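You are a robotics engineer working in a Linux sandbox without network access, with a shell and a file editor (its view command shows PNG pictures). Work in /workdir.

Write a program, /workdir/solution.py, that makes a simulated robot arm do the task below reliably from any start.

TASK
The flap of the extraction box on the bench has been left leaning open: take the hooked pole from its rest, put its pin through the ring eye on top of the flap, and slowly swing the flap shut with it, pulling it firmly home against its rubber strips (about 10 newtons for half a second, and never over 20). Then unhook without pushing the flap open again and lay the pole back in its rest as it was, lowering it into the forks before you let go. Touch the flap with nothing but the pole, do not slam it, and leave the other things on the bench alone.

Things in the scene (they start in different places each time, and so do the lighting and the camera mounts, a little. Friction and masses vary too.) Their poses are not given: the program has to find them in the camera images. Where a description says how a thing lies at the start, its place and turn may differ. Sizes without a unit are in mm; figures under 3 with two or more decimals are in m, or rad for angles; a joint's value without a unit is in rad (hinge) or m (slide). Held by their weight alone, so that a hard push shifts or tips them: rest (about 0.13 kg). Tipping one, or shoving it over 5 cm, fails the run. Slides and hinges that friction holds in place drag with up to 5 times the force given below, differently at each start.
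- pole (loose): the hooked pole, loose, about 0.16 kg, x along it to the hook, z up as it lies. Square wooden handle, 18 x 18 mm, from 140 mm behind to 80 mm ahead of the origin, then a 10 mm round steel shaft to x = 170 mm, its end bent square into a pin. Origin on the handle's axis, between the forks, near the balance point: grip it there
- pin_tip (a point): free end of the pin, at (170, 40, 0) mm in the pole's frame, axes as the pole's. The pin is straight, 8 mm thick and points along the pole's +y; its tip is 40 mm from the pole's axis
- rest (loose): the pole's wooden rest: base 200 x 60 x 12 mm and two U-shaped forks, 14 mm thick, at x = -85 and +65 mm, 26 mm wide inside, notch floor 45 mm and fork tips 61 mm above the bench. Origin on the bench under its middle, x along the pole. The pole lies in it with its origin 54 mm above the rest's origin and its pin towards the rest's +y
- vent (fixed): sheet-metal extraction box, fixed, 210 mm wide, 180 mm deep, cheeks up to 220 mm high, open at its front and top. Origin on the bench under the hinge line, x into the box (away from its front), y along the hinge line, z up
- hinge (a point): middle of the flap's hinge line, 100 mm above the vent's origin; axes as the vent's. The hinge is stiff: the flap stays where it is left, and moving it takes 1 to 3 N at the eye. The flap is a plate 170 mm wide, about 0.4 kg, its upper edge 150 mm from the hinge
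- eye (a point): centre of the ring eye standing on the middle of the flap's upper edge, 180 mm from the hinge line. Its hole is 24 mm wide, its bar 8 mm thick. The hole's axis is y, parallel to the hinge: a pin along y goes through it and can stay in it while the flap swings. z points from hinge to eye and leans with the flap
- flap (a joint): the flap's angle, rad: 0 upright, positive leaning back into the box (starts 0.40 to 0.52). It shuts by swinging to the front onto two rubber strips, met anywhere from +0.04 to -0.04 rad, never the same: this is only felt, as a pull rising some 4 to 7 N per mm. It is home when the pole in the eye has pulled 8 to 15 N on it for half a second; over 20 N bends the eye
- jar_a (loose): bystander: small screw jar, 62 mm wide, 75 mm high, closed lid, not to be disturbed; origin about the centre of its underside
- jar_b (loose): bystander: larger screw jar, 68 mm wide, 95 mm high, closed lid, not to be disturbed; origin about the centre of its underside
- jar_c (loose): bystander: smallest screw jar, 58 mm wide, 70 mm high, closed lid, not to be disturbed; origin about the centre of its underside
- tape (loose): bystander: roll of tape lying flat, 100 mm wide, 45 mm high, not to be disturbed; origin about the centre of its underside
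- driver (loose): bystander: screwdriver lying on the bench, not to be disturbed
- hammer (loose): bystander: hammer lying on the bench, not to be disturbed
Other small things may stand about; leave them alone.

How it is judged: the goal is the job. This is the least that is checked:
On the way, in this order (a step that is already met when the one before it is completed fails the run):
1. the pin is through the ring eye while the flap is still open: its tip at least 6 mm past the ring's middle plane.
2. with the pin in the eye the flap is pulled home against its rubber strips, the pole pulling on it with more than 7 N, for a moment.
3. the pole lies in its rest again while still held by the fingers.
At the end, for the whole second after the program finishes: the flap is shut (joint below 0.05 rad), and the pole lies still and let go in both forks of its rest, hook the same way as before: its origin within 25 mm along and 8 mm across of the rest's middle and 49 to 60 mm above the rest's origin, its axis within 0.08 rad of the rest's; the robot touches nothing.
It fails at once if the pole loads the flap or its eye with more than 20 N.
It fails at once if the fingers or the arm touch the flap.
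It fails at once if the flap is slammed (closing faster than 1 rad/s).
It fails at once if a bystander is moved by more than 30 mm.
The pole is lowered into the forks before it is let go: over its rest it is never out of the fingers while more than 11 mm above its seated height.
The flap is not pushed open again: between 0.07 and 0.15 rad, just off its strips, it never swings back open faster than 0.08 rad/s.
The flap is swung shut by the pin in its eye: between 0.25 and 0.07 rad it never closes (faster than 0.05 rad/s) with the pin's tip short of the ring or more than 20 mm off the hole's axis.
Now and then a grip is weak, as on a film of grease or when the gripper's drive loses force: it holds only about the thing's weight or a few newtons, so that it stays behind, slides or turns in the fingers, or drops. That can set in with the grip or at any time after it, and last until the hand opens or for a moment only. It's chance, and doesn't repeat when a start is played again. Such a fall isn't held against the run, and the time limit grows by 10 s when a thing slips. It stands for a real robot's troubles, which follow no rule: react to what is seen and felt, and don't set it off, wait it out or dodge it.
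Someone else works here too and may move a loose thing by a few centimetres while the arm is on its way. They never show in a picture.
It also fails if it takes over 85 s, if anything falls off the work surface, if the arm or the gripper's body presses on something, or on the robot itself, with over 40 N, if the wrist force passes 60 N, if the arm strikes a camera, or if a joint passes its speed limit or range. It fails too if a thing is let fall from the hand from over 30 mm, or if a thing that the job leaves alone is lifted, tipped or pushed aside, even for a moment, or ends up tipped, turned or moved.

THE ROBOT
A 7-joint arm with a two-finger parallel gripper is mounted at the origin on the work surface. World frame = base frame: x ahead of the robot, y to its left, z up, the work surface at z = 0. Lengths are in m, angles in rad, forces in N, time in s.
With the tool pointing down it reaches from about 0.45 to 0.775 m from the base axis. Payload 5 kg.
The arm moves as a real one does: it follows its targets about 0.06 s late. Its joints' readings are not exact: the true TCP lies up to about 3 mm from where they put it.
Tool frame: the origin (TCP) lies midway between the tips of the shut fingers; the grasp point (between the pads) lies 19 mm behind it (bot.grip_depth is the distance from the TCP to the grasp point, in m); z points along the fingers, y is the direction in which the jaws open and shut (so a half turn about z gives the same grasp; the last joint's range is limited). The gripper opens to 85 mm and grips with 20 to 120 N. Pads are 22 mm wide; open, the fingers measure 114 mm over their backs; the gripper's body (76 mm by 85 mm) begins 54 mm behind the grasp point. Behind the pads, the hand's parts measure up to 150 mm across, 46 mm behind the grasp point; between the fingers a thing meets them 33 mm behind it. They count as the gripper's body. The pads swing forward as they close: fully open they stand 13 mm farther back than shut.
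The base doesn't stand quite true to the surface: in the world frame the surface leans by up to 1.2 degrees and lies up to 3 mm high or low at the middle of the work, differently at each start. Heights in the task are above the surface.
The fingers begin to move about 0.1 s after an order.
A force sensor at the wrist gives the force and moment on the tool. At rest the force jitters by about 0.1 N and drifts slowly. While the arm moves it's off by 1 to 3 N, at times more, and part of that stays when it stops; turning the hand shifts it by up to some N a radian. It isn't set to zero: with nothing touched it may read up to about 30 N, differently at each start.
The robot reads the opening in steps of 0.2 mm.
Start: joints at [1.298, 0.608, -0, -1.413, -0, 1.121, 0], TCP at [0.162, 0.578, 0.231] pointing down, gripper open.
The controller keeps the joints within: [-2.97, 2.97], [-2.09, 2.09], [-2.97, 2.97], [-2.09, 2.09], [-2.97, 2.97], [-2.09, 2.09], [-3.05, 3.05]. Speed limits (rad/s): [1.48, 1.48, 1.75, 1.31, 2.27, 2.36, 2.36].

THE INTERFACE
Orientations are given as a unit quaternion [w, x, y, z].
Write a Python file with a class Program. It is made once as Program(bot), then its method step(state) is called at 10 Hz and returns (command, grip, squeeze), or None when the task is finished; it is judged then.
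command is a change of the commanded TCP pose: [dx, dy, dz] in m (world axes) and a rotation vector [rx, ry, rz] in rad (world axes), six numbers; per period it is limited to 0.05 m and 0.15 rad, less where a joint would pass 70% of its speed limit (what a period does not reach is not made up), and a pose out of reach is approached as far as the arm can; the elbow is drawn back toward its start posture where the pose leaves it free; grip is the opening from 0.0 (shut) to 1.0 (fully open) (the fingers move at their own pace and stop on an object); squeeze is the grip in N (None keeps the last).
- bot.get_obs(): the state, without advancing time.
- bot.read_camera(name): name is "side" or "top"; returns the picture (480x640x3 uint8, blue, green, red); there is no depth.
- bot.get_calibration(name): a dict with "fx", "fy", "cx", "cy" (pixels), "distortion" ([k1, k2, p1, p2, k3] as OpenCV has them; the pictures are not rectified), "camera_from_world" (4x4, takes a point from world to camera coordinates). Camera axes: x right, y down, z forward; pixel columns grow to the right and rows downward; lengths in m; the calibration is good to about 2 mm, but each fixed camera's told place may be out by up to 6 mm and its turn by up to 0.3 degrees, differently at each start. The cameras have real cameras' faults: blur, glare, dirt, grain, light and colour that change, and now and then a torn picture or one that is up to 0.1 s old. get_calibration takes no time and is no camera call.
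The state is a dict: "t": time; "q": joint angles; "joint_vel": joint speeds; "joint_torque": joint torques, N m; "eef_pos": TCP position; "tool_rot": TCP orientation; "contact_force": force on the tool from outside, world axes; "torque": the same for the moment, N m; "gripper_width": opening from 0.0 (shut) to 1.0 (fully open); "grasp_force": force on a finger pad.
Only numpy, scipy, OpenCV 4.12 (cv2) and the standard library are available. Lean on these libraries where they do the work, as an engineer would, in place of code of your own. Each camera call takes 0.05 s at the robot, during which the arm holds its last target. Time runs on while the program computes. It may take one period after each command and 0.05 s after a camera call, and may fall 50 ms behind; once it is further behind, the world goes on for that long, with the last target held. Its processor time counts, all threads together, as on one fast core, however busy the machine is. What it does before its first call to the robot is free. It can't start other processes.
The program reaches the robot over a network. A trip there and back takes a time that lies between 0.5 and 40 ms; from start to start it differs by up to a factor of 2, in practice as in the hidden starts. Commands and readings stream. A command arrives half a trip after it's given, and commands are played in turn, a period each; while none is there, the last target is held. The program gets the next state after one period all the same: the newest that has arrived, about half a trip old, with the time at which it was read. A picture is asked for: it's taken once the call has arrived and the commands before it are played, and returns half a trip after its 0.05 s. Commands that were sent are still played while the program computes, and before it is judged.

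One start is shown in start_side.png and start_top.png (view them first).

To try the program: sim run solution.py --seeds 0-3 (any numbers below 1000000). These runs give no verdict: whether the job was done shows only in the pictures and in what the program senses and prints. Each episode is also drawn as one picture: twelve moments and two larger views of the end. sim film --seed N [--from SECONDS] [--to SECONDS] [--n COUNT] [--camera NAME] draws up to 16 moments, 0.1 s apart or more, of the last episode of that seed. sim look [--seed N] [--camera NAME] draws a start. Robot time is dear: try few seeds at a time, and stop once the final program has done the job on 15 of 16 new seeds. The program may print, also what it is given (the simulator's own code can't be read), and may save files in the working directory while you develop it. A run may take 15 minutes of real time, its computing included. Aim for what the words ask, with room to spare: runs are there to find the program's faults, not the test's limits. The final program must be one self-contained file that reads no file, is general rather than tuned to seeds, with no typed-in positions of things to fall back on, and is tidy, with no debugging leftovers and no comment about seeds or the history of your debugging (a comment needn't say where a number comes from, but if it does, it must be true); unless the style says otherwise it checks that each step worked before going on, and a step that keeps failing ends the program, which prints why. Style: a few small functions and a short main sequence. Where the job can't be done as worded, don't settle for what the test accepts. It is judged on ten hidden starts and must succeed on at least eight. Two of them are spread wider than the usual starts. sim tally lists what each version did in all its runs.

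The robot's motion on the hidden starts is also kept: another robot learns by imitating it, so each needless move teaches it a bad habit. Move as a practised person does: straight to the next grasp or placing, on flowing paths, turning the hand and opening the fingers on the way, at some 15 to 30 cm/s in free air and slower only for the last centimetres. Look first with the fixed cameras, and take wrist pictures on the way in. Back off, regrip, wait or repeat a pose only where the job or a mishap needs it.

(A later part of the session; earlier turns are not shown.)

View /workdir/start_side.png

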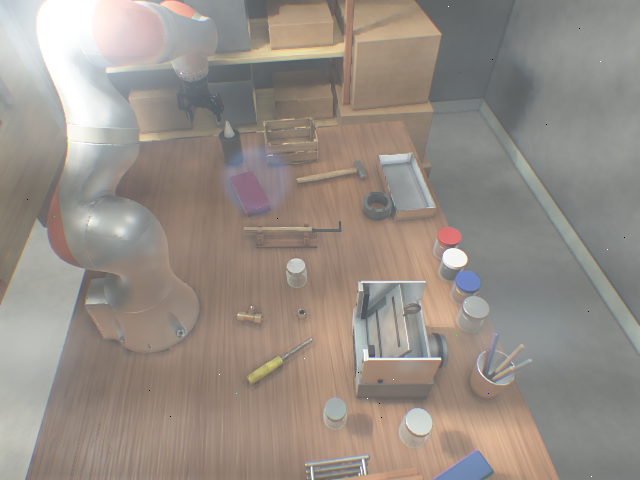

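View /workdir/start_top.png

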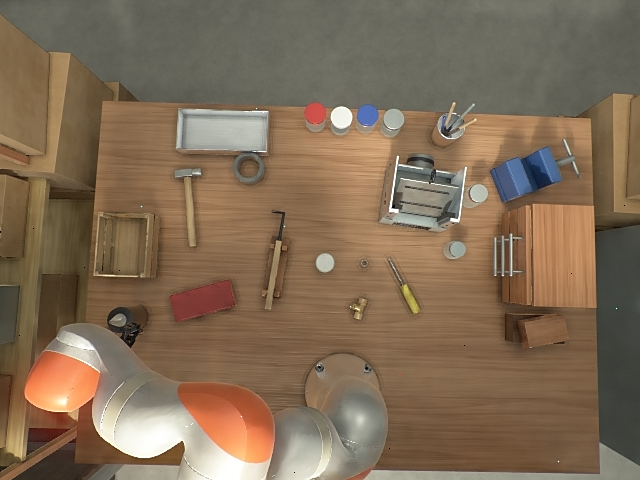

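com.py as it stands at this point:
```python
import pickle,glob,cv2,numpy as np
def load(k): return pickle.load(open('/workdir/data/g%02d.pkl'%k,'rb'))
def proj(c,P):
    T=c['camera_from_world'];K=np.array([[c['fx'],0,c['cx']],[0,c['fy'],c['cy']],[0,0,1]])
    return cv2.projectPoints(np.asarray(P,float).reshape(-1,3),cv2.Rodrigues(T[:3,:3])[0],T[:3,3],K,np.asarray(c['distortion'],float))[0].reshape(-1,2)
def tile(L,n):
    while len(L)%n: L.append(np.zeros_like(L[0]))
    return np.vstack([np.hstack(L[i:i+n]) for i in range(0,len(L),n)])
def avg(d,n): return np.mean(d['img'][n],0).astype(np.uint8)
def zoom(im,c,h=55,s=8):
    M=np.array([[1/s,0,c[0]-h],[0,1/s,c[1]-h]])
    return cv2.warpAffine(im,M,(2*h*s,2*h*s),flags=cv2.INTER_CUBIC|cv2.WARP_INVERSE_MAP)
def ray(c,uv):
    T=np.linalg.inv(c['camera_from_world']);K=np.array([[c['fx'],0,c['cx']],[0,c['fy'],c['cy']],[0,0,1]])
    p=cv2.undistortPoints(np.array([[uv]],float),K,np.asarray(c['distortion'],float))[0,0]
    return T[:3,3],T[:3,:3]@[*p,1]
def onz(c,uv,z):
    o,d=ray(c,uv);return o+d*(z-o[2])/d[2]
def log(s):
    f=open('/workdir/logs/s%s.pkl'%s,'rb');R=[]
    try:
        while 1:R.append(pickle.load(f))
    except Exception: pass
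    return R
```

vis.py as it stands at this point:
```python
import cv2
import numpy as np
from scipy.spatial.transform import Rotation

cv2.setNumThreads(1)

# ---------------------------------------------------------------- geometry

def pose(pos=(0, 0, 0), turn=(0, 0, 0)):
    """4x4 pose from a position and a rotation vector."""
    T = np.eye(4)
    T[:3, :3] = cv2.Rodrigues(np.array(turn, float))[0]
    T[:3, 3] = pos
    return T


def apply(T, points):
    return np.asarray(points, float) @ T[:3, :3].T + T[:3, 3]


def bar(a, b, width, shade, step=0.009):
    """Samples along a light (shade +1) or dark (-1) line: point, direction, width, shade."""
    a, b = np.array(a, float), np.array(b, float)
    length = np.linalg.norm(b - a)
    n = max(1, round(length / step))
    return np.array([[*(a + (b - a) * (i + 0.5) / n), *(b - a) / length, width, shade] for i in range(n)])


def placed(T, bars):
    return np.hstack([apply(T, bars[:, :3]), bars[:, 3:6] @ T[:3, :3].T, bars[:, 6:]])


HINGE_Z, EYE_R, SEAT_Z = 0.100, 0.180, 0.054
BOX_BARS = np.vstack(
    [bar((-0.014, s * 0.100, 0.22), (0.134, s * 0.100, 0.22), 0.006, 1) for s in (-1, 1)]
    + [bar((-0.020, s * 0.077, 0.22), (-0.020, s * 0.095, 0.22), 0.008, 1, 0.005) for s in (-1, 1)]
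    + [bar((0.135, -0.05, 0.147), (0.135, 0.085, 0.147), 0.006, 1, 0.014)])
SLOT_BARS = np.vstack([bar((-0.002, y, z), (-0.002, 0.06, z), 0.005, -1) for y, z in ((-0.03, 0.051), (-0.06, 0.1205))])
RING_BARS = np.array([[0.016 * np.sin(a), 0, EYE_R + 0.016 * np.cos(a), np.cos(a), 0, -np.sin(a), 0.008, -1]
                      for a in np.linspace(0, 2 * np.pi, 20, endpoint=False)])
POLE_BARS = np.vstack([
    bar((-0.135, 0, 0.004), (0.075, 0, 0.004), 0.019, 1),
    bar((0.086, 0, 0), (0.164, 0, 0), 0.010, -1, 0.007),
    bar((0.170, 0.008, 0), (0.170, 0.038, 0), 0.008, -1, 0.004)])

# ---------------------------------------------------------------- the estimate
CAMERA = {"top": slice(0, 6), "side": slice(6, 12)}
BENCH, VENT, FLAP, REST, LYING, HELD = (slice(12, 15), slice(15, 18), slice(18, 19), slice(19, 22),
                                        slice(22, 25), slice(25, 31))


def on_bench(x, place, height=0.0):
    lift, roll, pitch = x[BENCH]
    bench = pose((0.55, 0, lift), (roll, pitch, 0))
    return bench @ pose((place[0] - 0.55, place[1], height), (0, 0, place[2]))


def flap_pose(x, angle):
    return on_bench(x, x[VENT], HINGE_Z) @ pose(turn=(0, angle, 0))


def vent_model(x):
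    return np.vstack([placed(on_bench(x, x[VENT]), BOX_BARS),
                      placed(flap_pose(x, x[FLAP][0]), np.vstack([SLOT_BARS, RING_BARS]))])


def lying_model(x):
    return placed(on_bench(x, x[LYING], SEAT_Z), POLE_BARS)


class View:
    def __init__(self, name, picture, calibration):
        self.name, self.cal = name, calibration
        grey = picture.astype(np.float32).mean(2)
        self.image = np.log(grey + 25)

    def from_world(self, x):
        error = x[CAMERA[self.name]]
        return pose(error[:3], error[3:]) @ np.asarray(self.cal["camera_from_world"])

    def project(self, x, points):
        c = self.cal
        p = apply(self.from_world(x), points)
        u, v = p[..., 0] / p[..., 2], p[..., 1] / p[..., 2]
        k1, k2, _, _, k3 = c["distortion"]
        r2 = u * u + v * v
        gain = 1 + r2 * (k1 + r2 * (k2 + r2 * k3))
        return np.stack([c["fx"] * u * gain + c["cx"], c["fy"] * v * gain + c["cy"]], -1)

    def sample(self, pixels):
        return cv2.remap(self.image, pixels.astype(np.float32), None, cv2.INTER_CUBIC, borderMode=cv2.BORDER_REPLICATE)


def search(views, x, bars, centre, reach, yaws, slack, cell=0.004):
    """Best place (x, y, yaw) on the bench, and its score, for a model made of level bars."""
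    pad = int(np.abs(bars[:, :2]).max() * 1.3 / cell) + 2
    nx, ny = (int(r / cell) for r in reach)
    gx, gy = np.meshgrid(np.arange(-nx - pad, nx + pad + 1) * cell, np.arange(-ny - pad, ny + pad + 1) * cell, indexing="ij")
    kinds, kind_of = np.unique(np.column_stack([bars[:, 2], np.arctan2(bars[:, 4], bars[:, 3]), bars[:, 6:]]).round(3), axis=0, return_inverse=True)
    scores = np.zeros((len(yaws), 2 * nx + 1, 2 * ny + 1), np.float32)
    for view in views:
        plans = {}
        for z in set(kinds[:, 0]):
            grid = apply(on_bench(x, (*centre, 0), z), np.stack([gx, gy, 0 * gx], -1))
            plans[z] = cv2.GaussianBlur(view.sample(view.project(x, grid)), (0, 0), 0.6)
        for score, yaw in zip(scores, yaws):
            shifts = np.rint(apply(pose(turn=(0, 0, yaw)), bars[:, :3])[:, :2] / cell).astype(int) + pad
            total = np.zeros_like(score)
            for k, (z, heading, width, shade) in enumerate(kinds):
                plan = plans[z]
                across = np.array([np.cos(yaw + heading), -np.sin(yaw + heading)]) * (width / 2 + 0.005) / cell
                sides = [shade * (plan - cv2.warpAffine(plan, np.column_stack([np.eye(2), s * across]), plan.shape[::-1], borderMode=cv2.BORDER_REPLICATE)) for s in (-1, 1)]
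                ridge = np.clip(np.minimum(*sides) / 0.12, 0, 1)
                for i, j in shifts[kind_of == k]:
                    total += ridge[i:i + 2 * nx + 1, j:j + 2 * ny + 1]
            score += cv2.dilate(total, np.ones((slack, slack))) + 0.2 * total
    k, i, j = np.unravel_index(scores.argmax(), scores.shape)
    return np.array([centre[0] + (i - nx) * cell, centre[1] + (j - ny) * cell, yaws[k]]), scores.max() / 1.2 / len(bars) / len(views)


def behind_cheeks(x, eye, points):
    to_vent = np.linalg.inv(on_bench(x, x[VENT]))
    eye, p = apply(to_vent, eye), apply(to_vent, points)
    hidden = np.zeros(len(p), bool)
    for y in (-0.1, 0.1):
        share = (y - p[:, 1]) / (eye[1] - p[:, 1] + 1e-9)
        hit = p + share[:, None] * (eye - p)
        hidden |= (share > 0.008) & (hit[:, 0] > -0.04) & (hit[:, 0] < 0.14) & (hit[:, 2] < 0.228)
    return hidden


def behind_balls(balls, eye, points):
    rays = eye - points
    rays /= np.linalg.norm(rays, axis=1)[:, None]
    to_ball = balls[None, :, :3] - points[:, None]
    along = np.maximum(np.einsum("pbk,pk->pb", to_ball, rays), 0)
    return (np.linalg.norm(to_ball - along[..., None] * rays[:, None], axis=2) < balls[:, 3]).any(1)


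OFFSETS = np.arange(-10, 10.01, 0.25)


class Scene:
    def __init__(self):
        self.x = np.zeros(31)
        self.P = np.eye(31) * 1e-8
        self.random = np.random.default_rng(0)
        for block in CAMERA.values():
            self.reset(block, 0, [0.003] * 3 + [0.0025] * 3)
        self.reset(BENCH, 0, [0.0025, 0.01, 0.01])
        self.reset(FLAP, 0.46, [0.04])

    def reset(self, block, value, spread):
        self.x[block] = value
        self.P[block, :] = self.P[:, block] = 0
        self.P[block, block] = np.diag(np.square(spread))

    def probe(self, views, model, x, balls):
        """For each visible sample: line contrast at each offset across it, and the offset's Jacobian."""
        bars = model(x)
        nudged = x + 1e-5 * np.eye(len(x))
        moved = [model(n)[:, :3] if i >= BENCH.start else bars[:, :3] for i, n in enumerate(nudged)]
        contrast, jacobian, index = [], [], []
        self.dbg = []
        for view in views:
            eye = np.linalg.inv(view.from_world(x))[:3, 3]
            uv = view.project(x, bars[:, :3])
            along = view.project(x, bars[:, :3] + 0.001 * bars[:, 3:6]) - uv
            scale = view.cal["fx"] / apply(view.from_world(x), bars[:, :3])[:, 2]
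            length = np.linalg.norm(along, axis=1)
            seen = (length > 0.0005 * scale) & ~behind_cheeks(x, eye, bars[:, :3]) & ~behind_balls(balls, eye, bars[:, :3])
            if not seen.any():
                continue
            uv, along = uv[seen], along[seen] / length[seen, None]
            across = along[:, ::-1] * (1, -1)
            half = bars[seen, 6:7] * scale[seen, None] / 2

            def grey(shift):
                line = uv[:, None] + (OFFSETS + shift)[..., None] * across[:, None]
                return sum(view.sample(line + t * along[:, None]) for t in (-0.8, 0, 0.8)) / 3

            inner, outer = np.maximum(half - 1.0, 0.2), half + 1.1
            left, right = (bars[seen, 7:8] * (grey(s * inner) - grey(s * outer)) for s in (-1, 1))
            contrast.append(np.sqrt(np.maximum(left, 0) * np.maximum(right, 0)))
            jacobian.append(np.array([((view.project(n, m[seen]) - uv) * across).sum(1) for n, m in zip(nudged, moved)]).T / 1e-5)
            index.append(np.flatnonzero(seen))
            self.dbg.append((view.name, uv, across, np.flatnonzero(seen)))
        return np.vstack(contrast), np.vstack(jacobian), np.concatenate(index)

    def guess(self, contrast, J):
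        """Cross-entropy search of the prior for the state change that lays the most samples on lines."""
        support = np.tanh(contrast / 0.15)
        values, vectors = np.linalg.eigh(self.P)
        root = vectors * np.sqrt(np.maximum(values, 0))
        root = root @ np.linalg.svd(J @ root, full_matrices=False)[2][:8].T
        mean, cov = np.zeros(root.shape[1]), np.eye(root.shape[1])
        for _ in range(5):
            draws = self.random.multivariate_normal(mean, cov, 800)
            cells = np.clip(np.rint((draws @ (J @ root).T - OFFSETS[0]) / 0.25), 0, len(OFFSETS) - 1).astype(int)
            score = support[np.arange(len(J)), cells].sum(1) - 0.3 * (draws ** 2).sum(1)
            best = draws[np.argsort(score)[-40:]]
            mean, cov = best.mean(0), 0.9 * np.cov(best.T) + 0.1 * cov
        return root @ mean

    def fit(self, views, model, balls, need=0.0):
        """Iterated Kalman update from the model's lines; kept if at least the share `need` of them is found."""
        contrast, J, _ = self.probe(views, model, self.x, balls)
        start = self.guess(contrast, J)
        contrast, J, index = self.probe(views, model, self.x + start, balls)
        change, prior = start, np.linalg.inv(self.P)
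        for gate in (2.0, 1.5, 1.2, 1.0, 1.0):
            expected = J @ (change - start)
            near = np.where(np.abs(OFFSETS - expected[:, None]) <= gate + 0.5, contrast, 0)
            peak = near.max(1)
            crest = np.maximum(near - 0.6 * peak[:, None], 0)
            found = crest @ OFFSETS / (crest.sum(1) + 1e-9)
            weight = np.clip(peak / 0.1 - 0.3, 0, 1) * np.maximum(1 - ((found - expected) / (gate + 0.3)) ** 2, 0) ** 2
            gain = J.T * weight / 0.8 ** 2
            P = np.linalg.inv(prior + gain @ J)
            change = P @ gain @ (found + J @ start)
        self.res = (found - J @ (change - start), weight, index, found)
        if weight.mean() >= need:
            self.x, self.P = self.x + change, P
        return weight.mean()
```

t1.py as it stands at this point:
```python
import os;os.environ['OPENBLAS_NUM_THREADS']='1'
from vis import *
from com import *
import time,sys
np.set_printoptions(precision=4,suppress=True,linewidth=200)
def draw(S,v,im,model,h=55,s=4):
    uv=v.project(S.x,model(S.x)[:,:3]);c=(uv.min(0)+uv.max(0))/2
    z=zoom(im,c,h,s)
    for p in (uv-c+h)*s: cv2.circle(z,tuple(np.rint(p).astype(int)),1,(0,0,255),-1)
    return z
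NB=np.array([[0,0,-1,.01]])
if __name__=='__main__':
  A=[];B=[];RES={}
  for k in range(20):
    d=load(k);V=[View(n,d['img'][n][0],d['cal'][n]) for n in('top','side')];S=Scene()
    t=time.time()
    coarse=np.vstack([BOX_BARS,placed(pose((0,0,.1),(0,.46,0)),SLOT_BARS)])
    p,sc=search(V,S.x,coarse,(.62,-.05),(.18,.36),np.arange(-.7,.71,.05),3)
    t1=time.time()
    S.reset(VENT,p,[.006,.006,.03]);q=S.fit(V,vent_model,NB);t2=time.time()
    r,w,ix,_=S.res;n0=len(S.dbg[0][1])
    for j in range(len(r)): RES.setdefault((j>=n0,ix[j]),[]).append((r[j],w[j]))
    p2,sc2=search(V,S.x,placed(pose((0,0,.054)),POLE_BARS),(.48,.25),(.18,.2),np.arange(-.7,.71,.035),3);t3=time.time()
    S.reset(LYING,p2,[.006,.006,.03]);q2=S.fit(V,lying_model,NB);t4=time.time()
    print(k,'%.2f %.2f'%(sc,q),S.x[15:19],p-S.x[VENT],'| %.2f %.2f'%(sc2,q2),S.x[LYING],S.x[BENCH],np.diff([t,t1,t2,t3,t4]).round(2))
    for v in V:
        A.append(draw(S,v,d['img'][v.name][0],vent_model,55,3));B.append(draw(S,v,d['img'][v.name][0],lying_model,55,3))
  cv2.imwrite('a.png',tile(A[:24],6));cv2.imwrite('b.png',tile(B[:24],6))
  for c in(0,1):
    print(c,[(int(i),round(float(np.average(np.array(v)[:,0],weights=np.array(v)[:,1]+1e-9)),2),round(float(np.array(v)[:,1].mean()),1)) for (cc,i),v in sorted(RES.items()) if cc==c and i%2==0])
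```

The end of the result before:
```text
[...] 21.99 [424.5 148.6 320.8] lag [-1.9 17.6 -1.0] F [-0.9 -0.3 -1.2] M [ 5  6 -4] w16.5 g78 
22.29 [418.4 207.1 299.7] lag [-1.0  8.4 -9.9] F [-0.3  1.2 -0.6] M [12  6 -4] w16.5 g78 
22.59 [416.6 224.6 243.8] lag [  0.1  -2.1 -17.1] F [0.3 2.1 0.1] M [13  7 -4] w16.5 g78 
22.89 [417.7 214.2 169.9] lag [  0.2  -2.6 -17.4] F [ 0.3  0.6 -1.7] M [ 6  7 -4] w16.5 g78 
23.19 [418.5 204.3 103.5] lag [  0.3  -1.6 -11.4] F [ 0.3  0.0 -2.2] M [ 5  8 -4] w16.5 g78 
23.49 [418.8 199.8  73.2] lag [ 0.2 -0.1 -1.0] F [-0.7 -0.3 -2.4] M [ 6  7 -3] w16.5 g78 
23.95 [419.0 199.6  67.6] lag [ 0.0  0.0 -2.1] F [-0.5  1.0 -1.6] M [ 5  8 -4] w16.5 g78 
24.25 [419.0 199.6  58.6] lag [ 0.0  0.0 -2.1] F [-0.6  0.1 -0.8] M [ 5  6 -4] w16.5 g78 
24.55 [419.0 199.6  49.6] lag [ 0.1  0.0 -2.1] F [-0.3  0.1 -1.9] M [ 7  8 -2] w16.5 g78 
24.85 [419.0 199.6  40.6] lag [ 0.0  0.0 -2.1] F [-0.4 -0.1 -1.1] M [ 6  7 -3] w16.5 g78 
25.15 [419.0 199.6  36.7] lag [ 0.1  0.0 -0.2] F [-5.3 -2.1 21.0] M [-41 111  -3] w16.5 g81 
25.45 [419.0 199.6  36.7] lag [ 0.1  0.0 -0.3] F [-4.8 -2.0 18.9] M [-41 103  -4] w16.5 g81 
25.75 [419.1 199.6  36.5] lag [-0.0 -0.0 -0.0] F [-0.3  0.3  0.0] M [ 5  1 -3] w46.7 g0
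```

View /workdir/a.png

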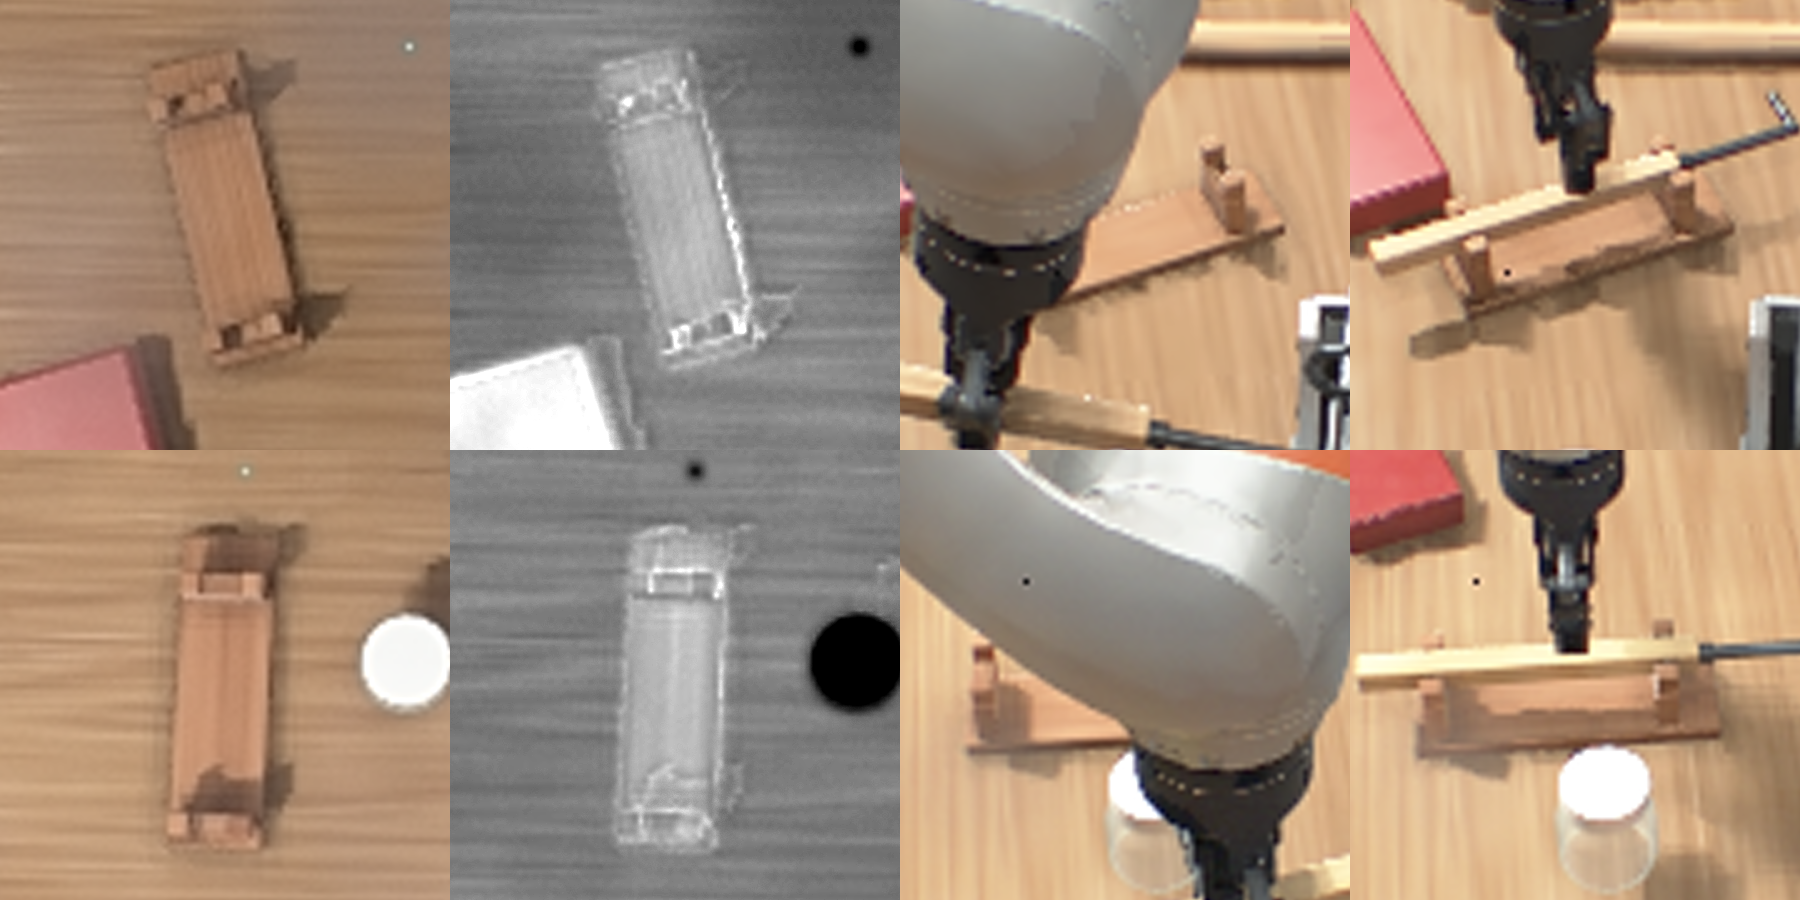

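```bash
cd /workdir; python3 -c "
from com import *
L=[]
for k in range(20):
  d=load(k)
  for n in('top','side'):
    I=[cv2.GaussianBlur(i.mean(2),(0,0),1.5) for i in d['img'][n]];m=np.median(I,0)
    for j,i in enumerate(I):
      e=np.abs(i*m.mean()/i.mean()-m).mean(1)
      if e.max()>3: print(k,n,j,e.max().round(1),np.flatnonzero(e>2.5)[[0,-1]]);L.append(d['img'][n][j])
if L:cv2.imwrite('b.png',tile(L[:6],3))
L=[]
for k in range(20):
  d=load(k)
  for n,c in(('top',(285,255)),('side',(300,238))):
    f=cv2.GaussianBlur(d['img'][n][0].astype(np.float32),(0,0),.6)+10;r=np.log(f[...,2]/f[...,1])
    sm=np.clip(r[::4,::4]*250+50,0,255).astype(np.uint8);bg=(cv2.resize(cv2.medianBlur(sm,19),(640,480)).astype(np.float32)-50)/250
    g=r-bg;L.append(zoom(np.clip(g*800+100,0,255).astype(np.uint8),c,60,2))
cv2.imwrite('a.png',tile(L,8))"
```

View /workdir/a.png

```text
1 side 0 6.3 [ 10 474]
2 top 0 4.4 [ 73 479]
2 top 1 3.9 [130 379]
2 top 2 5.7 [  0 479]
4 top 0 7.0 [ 62 479]
4 top 1 7.3 [  0 424]
4 top 2 8.0 [ 19 461]
4 side 0 5.0 [ 29 467]
4 side 1 5.8 [  0 479]
4 side 2 5.4 [  0 450]
6 top 0 7.4 [ 41 479]
6 top 1 7.7 [  0 479]
6 top 2 7.9 [  0 456]
6 side 0 5.4 [  0 479]
6 side 1 4.7 [ 12 453]
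6 side 2 15.9 [  0 479]
7 side 0 4.9 [  0 479]
7 side 1 5.4 [  3 455]
7 side 2 4.8 [ 20 470]
8 top 0 11.4 [  8 444]
8 top 1 11.0 [ 35 479]
8 top 2 10.5 [  0 479]
9 top 0 4.5 [ 19 308]
9 top 1 4.5 [175 479]
9 top 2 3.9 [ 69 453]
10 side 0 4.7 [ 16 466]
10 side 1 4.0 [ 33 473]
10 side 2 16.1 [  0 479]
11 top 0 49.2 [  0 479]
11 top 1 12.5 [ 34 468]
11 top 2 14.4 [  0 479]
11 side 0 40.0 [  0 479]
11 side 1 44.5 [  0 479]
11 side 2 38.7 [  0 479]
12 side 0 17.4 [  0 458]
12 side 1 19.7 [ 11 475]
12 side 2 17.6 [  0 479]
14 top 0 24.9 [ 28 479]
14 top 1 25.9 [  0 479]
14 top 2 23.0 [  0 468]
14 side 2 3.1 [ 22 424]
15 side 0 5.2 [ 11 470]
16 top 1 3.7 [298 300]
17 top 0 6.4 [ 10 445]
17 top 1 7.3 [ 43 479]
17 top 2 6.2 [  0 479]
17 side 0 6.2 [ 11 463]
17 side 1 5.3 [ 36 479]
17 side 2 4.3 [  2 479]
```

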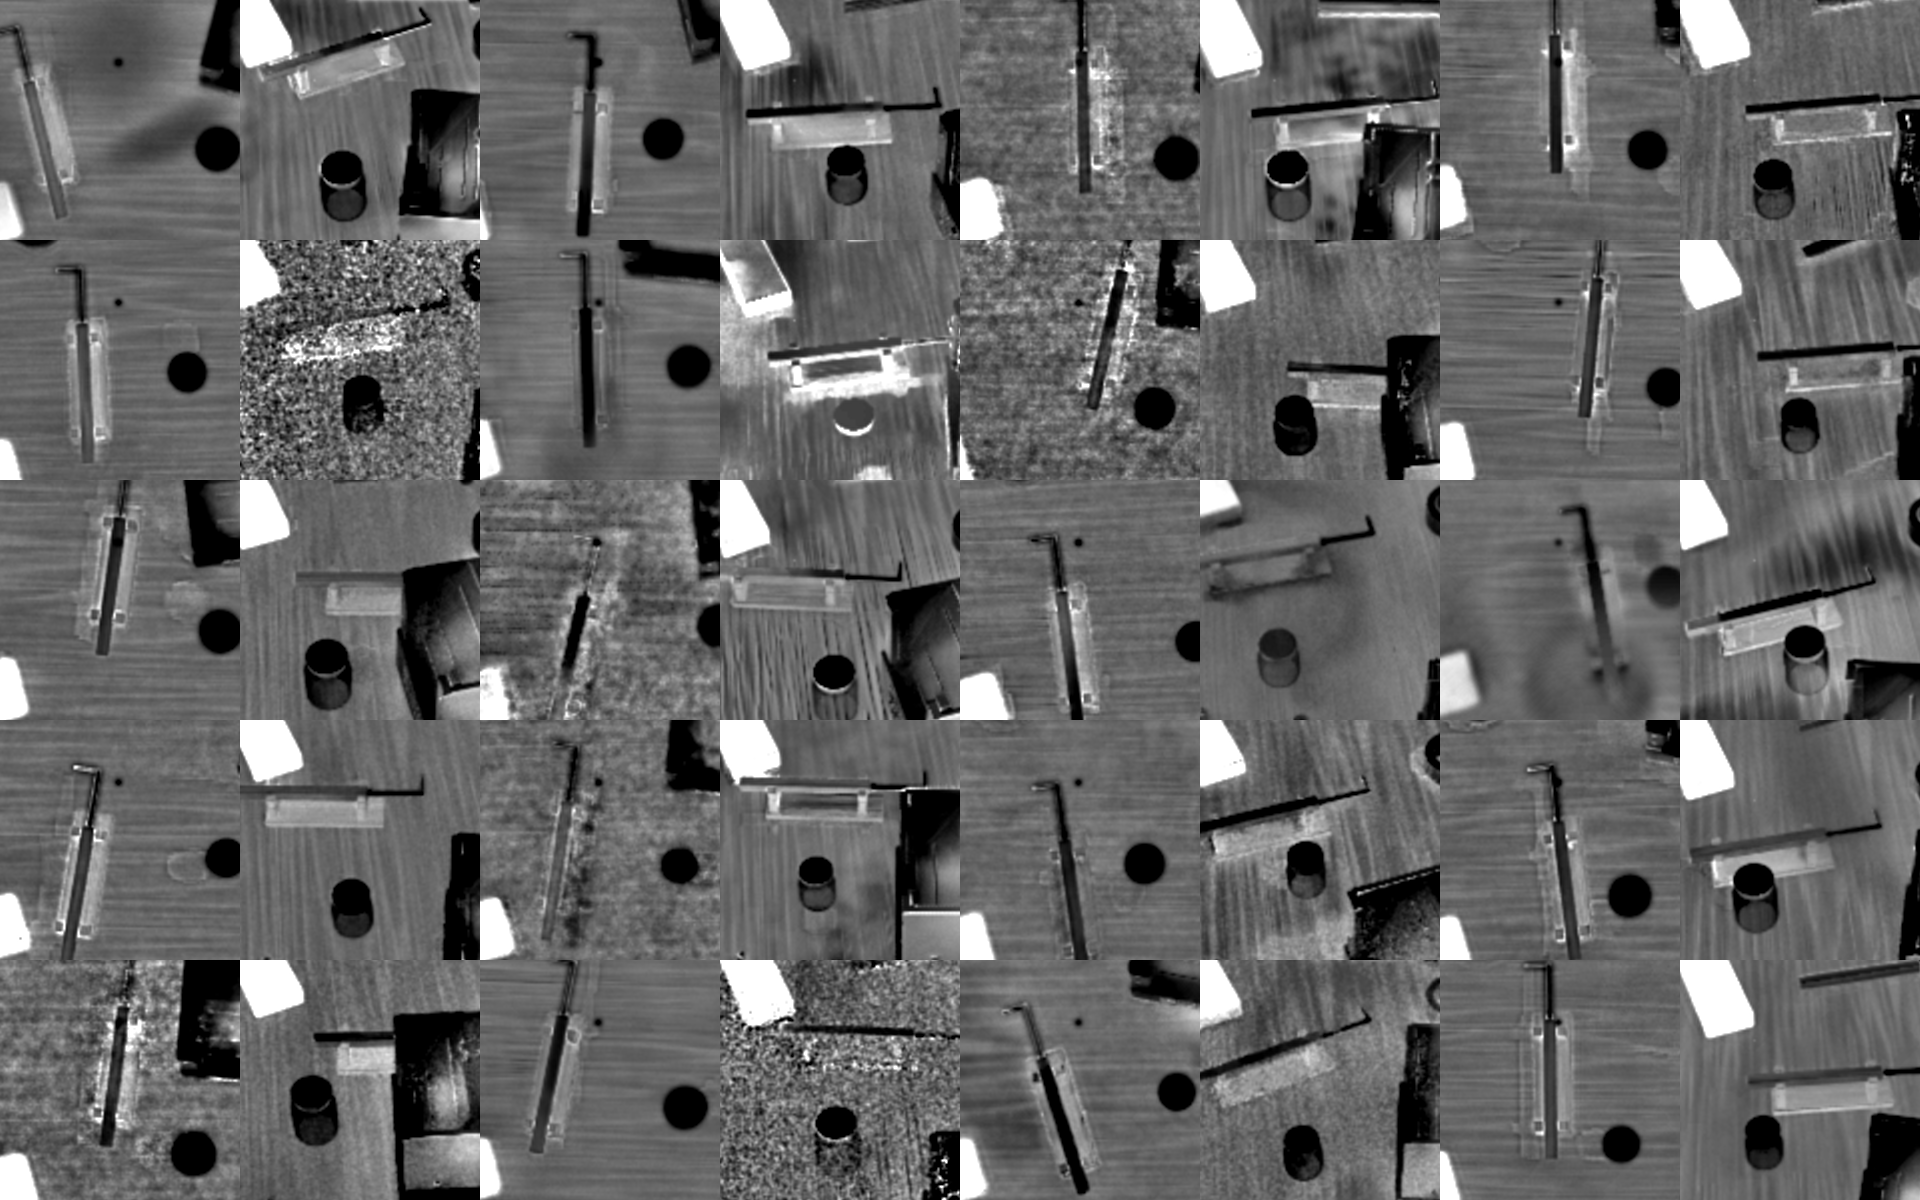

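```bash
cd /workdir; cat > solution.py <<'E'
"""Shut the extraction box's flap with the hooked pole, then lay the pole back in its rest.

Seeing: each thing is a set of light and dark lines. A coarse search finds it on the bench; a Kalman
filter then fits the lines in both cameras. The filter also holds the cameras' errors and the bench's
lean, so the pin is placed relative to the ring as the cameras see them together.
Moving: every step of the job is a generator that yields one tool pose per control period.
"""
import cv2
import numpy as np
from scipy.spatial.transform import Rotation

cv2.setNumThreads(1)

PERIOD = 0.1
HINGE_Z, EYE_R, SEAT_Z = 0.100, 0.180, 0.054
PIN_TIP = np.array([0.170, 0.040, 0.0])
PIN_PLAY = 0.008                    # from the middle of the hole until the pin touches the ring
PIN_OUT, PIN_IN = -0.018, 0.018     # the pin's tip relative to the ring's middle plane
STRIPS = 0.04                       # the strips are met within this angle of upright
SHOULDER, WRIST, MIN_REACH = np.array([0, 0, 0.36]), (0, 0, -0.30), 0.43
OPEN, FIRM, GENTLE = 0.55, 80.0, 25.0
FAST, ACCELERATION = 0.28, 0.8


class Failed(Exception):
    """The job cannot go on."""


class Slipped(Exception):
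    """The pole has moved in the fingers."""


class Dropped(Exception):
    """The pole is no longer in the fingers."""


# ------------------------------------------------------------------------------------ geometry

def pose(pos=(0, 0, 0), turn=(0, 0, 0)):
    """4x4 pose from a position and a rotation vector."""
    T = np.eye(4)
    T[:3, :3] = cv2.Rodrigues(np.array(turn, float))[0]
    T[:3, 3] = pos
    return T


def apply(T, points):
    return np.asarray(points, float) @ T[:3, :3].T + T[:3, 3]


def turn_of(T):
    return Rotation.from_matrix(T[:3, :3]).as_rotvec()


def raised(T, height):
    return pose((0, 0, height)) @ T


def at_height(T, z):
    return raised(T, z - T[2, 3])


def bar(a, b, width, shade, step=0.009):
    """Samples (point, direction, width, shade) along a light (shade 1) or dark (-1) line.

    A line of width 0 is an edge, with that shade on its left as seen from above.
    """
    a, b = np.array(a, float), np.array(b, float)
    length = np.linalg.norm(b - a)
    n = max(1, round(length / step))
    return np.array([[*(a + (b - a) * (i + 0.5) / n), *(b - a) / length, width, shade] for i in range(n)])


def placed(T, bars):
    return np.hstack([apply(T, bars[:, :3]), bars[:, 3:6] @ T[:3, :3].T, bars[:, 6:]])


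# The box's rims and the flap's slots were measured in camera pictures.
RIM_BARS = np.vstack(
    [bar((-0.014, s * 0.100, 0.22), (0.134, s * 0.100, 0.22), 0.006, 1) for s in (-1, 1)]
    + [bar((-0.020, s * 0.077, 0.22), (-0.020, s * 0.095, 0.22), 0.008, 1, 0.005) for s in (-1, 1)]
    + [bar((0.135, -0.050, 0.147), (0.135, 0.085, 0.147), 0.006, 1, 0.014)])
SLOT_BARS = np.vstack([bar((-0.002, y, z), (-0.002, 0.06, z), 0.005, -1) for y, z in ((-0.03, 0.051), (-0.06, 0.1205))])
RING_BARS = np.array([[0.016 * np.sin(a), 0, EYE_R + 0.016 * np.cos(a), np.cos(a), 0, -np.sin(a), 0.008, -1]
                      for a in np.linspace(0, 2 * np.pi, 20, endpoint=False)])
POLE_BARS = np.vstack([bar((-0.137, 0, 0.003), (0.077, 0, 0.003), 0.019, 1),
                       bar((0.084, 0, 0), (0.164, 0, 0), 0.010, -1, 0.007),
                       bar((0.170, 0.008, 0), (0.170, 0.038, 0), 0.008, -1, 0.004)])
REST_BARS = np.vstack([bar((-0.095, -0.03, 0), (0.095, -0.03, 0), 0, 1),
                       bar((0.100, -0.027, 0.008), (0.100, 0.027, 0.008), 0, 1),
                       bar((0.055, 0.03, 0.012), (-0.075, 0.03, 0.012), 0, 1),
                       bar((-0.100, 0.027, 0.008), (-0.100, -0.027, 0.008), 0, 1)])
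POLE_IN_TOOL = pose((0, 0, -0.019), (np.pi, 0, 0))

# Parts of the filter's state vector.
CAMERA = {"top": slice(0, 6), "side": slice(6, 12)}     # errors of place and turn
BENCH = slice(12, 15)       # height, roll, pitch
VENT = slice(15, 18)        # x, y, yaw
FLAP = slice(18, 19)        # angle
REST = slice(19, 22)        # x, y, yaw
LYING = slice(22, 27)       # the loose pole: x, y, yaw, height, pitch
HELD = slice(27, 33)        # the gripped pole: shift and turn from POLE_IN_TOOL


def on_bench(x, place, height=0.0):
    """World pose of a place (x, y, yaw) on the bench, which leans about the middle of the work."""
    lift, roll, pitch = x[BENCH]
    return pose((0.55, 0, lift), (roll, pitch, 0)) @ pose((place[0] - 0.55, place[1], height), (0, 0, place[2]))


def flap_pose(x, angle):
    return on_bench(x, x[VENT], HINGE_Z) @ pose(turn=(0, angle, 0))


def lying_pose(x):
    return on_bench(x, x[LYING][:3], x[LYING][3]) @ pose(turn=(0, x[LYING][4], 0))


def held_pose(x):
    """The pole's pose in the tool frame."""
    return POLE_IN_TOOL @ pose(x[HELD][:3], x[HELD][3:])


def vent_model(x):
    return np.vstack([placed(on_bench(x, x[VENT]), RIM_BARS),
                      placed(flap_pose(x, x[FLAP][0]), np.vstack([SLOT_BARS, RING_BARS]))])


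def rest_model(x):
    return placed(on_bench(x, x[REST]), REST_BARS)


def lying_model(x):
    return placed(lying_pose(x), POLE_BARS)


# -------------------------------------------------------------------------------------- seeing

def brightness(picture):
    return np.log(cv2.cvtColor(picture.astype(np.float32), cv2.COLOR_BGR2GRAY) + 25)


def redness(picture):
    """Light where the wood is a little redder than the bench around it, as the rest is."""
    smooth = cv2.GaussianBlur(picture.astype(np.float32), (0, 0), 0.7) + 10
    red = np.log(smooth[..., 2] / smooth[..., 1])
    coarse = np.clip(red[::4, ::4] * 250 + 50, 0, 255).astype(np.uint8)
    red -= (cv2.resize(cv2.medianBlur(coarse, 19), red.shape[::-1]).astype(np.float32) - 50) / 250
    return np.where(red < 0.3, np.clip(red, 0, 0.1), 0) * 3.5


class View:
    """One picture, as a single channel, with its camera and the balls that stand for the arm in it."""

    def __init__(self, name, calibration, picture, balls, channel=brightness):
        self.name, self.cal, self.picture, self.balls = name, calibration, picture, balls
        self.image = channel(picture)

    def reddened(self):
        return View(self.name, self.cal, self.picture, self.balls, redness)

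    def from_world(self, x):
        error = x[CAMERA[self.name]]
        return pose(error[:3], error[3:]) @ np.asarray(self.cal["camera_from_world"])

    def project(self, x, points):
        p = apply(self.from_world(x), points)
        u, v = p[..., 0] / p[..., 2], p[..., 1] / p[..., 2]
        k1, k2, _, _, k3 = self.cal["distortion"]
        r2 = u * u + v * v
        gain = 1 + r2 * (k1 + r2 * (k2 + r2 * k3))
        return np.stack([self.cal["fx"] * u * gain + self.cal["cx"], self.cal["fy"] * v * gain + self.cal["cy"]], -1)

    def sample(self, pixels):
        return cv2.remap(self.image, pixels.astype(np.float32), None, cv2.INTER_CUBIC, borderMode=cv2.BORDER_REPLICATE)

    def sees(self, x, points):
        """Which points are hidden neither by the arm nor by the box's cheeks."""
        eye = np.linalg.inv(self.from_world(x))[:3, 3]
        rays = (eye - points) / np.linalg.norm(eye - points, axis=1)[:, None]
        to_ball = self.balls[:, :3] - points[:, None]
        along = np.maximum(np.einsum("pbk,pk->pb", to_ball, rays), 0)
        hidden = (np.linalg.norm(to_ball - along[..., None] * rays[:, None], axis=2) < self.balls[:, 3]).any(1)
        to_vent = np.linalg.inv(on_bench(x, x[VENT]))
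        points, rays = apply(to_vent, points), rays @ to_vent[:3, :3].T
        for y in (-0.1, 0.1):
            distance = (y - points[:, 1]) / (rays[:, 1] + 1e-9)
            hit = points + distance[:, None] * rays
            hidden |= (distance > 0.01) & (np.abs(hit[:, 0] - 0.055) < 0.09) & (hit[:, 2] < 0.226)
        return ~hidden


def line_strength(plan, heading, width, shade):
    """0..1 for each cell of a plan view: how much it looks like such a line (width in cells)."""
    def beside(distance):
        shift = distance * np.array([np.cos(heading), -np.sin(heading)])
        return cv2.warpAffine(plan, np.column_stack([np.eye(2), -shift]), plan.shape[::-1], borderMode=cv2.BORDER_REPLICATE)

    left, right = beside(width / 2 + 1.25), beside(-width / 2 - 1.25)
    contrast = np.minimum(shade * (plan - left), shade * (plan - right)) if width else shade * (left - right)
    return np.clip(contrast / 0.12, 0, 1)


def search_bench(views, x, bars, centre, reach, yaws, slack=3, cell=0.004):
    """Best place (x, y, yaw) near `centre` for a model made of level lines, and its score (0..1).

    `slack` is the number of cells over which the cameras may disagree.
    """
    pad = int(np.hypot(bars[:, 0], bars[:, 1]).max() / cell) + 2
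    nx, ny = (int(r / cell) for r in reach)
    grid = (np.moveaxis(np.mgrid[-nx - pad:nx + pad + 1, -ny - pad:ny + pad + 1, 0:1], 0, -1) * cell)[:, :, 0]
    traits = np.column_stack([bars[:, 2], np.arctan2(bars[:, 4], bars[:, 3]), bars[:, 6:]])
    kinds, kind_of = np.unique(traits.round(3), axis=0, return_inverse=True)
    scores = np.zeros((len(yaws), 2 * nx + 1, 2 * ny + 1), np.float32)
    for view in views:
        plans = {z: cv2.GaussianBlur(view.sample(view.project(x, apply(on_bench(x, (*centre[:2], 0), z), grid))), (0, 0), 0.6)
                 for z in set(kinds[:, 0])}
        for score, yaw in zip(scores, yaws):
            cells = np.rint(apply(pose(turn=(0, 0, yaw)), bars[:, :3])[:, :2] / cell).astype(int) + pad
            total = np.zeros_like(score)
            for k, (z, heading, width, shade) in enumerate(kinds):
                strength = line_strength(plans[z], yaw + heading, width / cell, shade)
                for i, j in cells[kind_of == k]:
                    total += strength[i:i + 2 * nx + 1, j:j + 2 * ny + 1]
            score += 0.8 * cv2.dilate(total, np.ones((slack, slack))) + 0.2 * total
    k, i, j = np.unravel_index(scores.argmax(), scores.shape)
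    place = np.array([centre[0] + (i - nx) * cell, centre[1] + (j - ny) * cell, yaws[k]])
    return place, scores.max() / len(bars) / len(views)


def search_hand(view, x, tool, slides, sinks, pitches):
    """Scores (0..1) for the pole slid along the fingers, shifted up or down in them, and pitched."""
    slide, sink, pitch = (a.reshape(-1, 1) for a in np.meshgrid(slides, sinks, pitches))
    bars = POLE_BARS[::2]
    along = bars[:, 0] + slide
    points = np.stack([along * np.cos(pitch), bars[:, 1] + 0 * pitch, sink - along * np.sin(pitch)], -1)
    ahead = np.stack([bars[:, 3] * np.cos(pitch), bars[:, 4] + 0 * pitch, -bars[:, 3] * np.sin(pitch)], -1)
    uv, further = (view.project(x, apply(tool @ POLE_IN_TOOL, p)) for p in (points, points + 0.001 * ahead))
    across = (further - uv)[..., ::-1] * (1, -1)
    across *= ((bars[:, 6] * 220 + 1.5) / np.linalg.norm(across, axis=-1))[..., None]
    middle = view.sample(uv)
    contrast = np.minimum(*(bars[:, 7] * (middle - view.sample(uv + s * across)) for s in (-1, 1)))
    held = np.hstack([slide * np.cos(pitch), 0 * slide, sink - slide * np.sin(pitch), 0 * slide, pitch, 0 * slide])
    return held, np.clip(contrast / 0.15, -0.3, 1).mean(1)


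class Scene:
    """Kalman filter over everything the cameras can tell: mean `x`, covariance `P`."""

    OFFSETS = np.arange(-10, 10.01, 0.25)       # pixels across a line

    def __init__(self):
        self.x, self.P = np.zeros(HELD.stop), np.eye(HELD.stop) * 1e-8
        self.random = np.random.default_rng(0)
        for block in CAMERA.values():
            self.reset(block, 0, [0.003] * 3 + [0.0025] * 3)
        self.reset(BENCH, 0, [0.002, 0.01, 0.01])

    def reset(self, block, value, spread):
        self.x[block] = value
        self.P[block, :] = self.P[:, block] = 0
        self.loosen(block, spread)

    def loosen(self, block, spread):
        self.P[block, block] += np.diag(np.square(spread))

    def derive(self, block, function, spread):
        """Set a part of the state from the others, keeping their errors in common."""
        value, A = function(self.x), np.eye(len(self.x))
        A[block] = np.array([function(self.x + d) - value for d in 1e-5 * A]).T / 1e-5
        self.x[block], self.P = value, A @ self.P @ A.T
        self.loosen(block, spread)

    def probe(self, views, model, x):
        """For each visible sample: the line's contrast at each offset across it, and the offset's Jacobian."""
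        bars, nudged = model(x), x + 1e-5 * np.eye(len(x))
        moved = [model(n)[:, :3] if i >= BENCH.start else bars[:, :3] for i, n in enumerate(nudged)]
        contrast, jacobian = [np.zeros((0, len(self.OFFSETS)))], [np.zeros((0, len(x)))]
        for view in views:
            uv = view.project(x, bars[:, :3])
            along = view.project(x, bars[:, :3] + 0.001 * bars[:, 3:6]) - uv
            length = np.linalg.norm(along, axis=1)
            scale = view.cal["fx"] / apply(view.from_world(x), bars[:, :3])[:, 2]
            seen = (length > 0.0005 * scale) & view.sees(x, bars[:, :3])
            if not seen.any():
                continue
            uv, along = uv[seen], along[seen] / length[seen, None]
            left_of = along[:, ::-1] * (1, -1)
            half, shade = bars[seen, 6:7] * scale[seen, None] / 2, bars[seen, 7:8]

            def profile(shift):
                line = uv[:, None] + (self.OFFSETS + shift)[..., None] * left_of[:, None]
                return shade * sum(view.sample(line + t * along[:, None]) for t in (-0.8, 0, 0.8)) / 3

            inner = np.maximum(half - 1.0, 0.2)
            left, right = profile(half + 1.1), profile(-half - 1.1)
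            line = np.sqrt(np.maximum(profile(inner) - left, 0) * np.maximum(profile(-inner) - right, 0))
            contrast.append(np.where(half > 0, line, np.maximum(left - right, 0)))
            shifts = np.array([view.project(n, m[seen]) - uv for n, m in zip(nudged, moved)])
            jacobian.append(np.einsum("npk,pk->pn", shifts, left_of) / 1e-5)
        return np.vstack(contrast), np.vstack(jacobian)

    def guess(self, contrast, J):
        """Cross-entropy search for the likely change of state that lays the most samples on lines."""
        support = np.tanh(contrast / 0.15)
        root = np.linalg.cholesky(self.P)
        root = root @ np.linalg.svd(J @ root, full_matrices=False)[2][:8].T
        mean, cov = np.zeros(root.shape[1]), np.eye(root.shape[1])
        for _ in range(5):
            draws = self.random.multivariate_normal(mean, cov, 800)
            cells = np.clip(np.rint((draws @ (J @ root).T - self.OFFSETS[0]) / 0.25), 0, len(self.OFFSETS) - 1)
            score = support[np.arange(len(J)), cells.astype(int)].sum(1) - 0.3 * (draws ** 2).sum(1)
            best = draws[np.argsort(score)[-40:]]
            mean, cov = best.mean(0), 0.9 * np.cov(best.T) + 0.1 * cov
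        return root @ mean

    def fit(self, views, model, need=0.5, noise=0.8):
        """Robust update from a model's lines. Made, and True, if the share `need` of them is found."""
        contrast, J = self.probe(views, model, self.x)
        if len(J) < 10:
            return False
        change = start = self.guess(contrast, J)
        contrast, J = self.probe(views, model, self.x + start)
        prior = np.linalg.inv(self.P)
        for gate in (2.0, 1.5, 1.2, 1.0, 1.0):
            expected = J @ (change - start)
            near = np.where(np.abs(self.OFFSETS - expected[:, None]) <= gate + 0.5, contrast, 0)
            peak = near.max(1)
            crest = np.maximum(near - 0.6 * peak[:, None], 0)
            found = crest @ self.OFFSETS / (crest.sum(1) + 1e-9)
            weight = np.clip(peak / 0.1 - 0.3, 0, 1) * np.maximum(1 - ((found - expected) / (gate + 0.3)) ** 2, 0) ** 2
            gain = J.T * weight / noise ** 2
            P = np.linalg.inv(prior + gain @ J)
            change = P @ gain @ (found + J @ start)
        self.share = weight.mean()  #DBG
        print("   fit %s %.2f n=%d" % (model.__name__, weight.mean(), len(J)))  #DBG
        if weight.mean() < need:
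            return False
        self.x, self.P = self.x + change, (P + P.T) / 2
        return True

    def refit(self, block, value, spread, views, model, **options):
        """Fit with a part of the state started anew; if that fails, the estimate stays as it was."""
        before = self.x.copy(), self.P.copy()
        self.reset(block, value, spread)
        if self.fit(views, model, **options):
            return True
        self.x, self.P = before
        return False
E
cp solution.py part1.py; cat > t3.py <<'E'
import os;os.environ['OPENBLAS_NUM_THREADS']='1'
import part1;part1.print=lambda *a:None
from part1 import *
from com import *
import time
np.set_printoptions(precision=1,suppress=True,linewidth=200)
NB=np.array([[0,0,-1,.01]])
def start(V):
    S=Scene()
    p,sc=search_bench(V,S.x,np.vstack([RIM_BARS,placed(pose((0,0,.1),(0,.46,0)),SLOT_BARS)]),(.58,-.05),(.18,.3),np.arange(-.6,.61,.05))
    S.reset(FLAP,.46,[.04]);S.refit(VENT,p,[.006,.006,.03],V,vent_model)
    p,sc=search_bench(V,S.x,placed(pose((0,0,.054)),POLE_BARS),(.48,.25),(.18,.2),np.arange(-.7,.71,.035))
    S.refit(LYING,[*p,.054,0],[.006,.006,.03,3e-4,.002],V,lying_model);return S
if __name__=='__main__':
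 for k in range(20):
    d=load(k);V=[View(n,d['cal'][n],d['img'][n][0],NB) for n in('top','side')];S=start(V)
    tr=S.x[LYING][:3].copy();o='%2d'%k
    for v in V:
        x,P=S.x.copy(),S.P.copy();t=time.time();r=[v.reddened()]
        p,sc=search_bench(r,S.x,REST_BARS,tr,(.06,.06),tr[2]+np.arange(-.3,.31,.04),1)
        S.refit(REST,p,[.004,.004,.03],r,rest_model,need=0,noise=1.5)
        o+=' | %.2f %22s %.2f %22s %.2f'%(sc,(p-tr)*1e3,S.share,(S.x[REST]-tr)*1e3,time.time()-t);S.x,S.P=x,P
    print(o)
E
python3 t3.py
```

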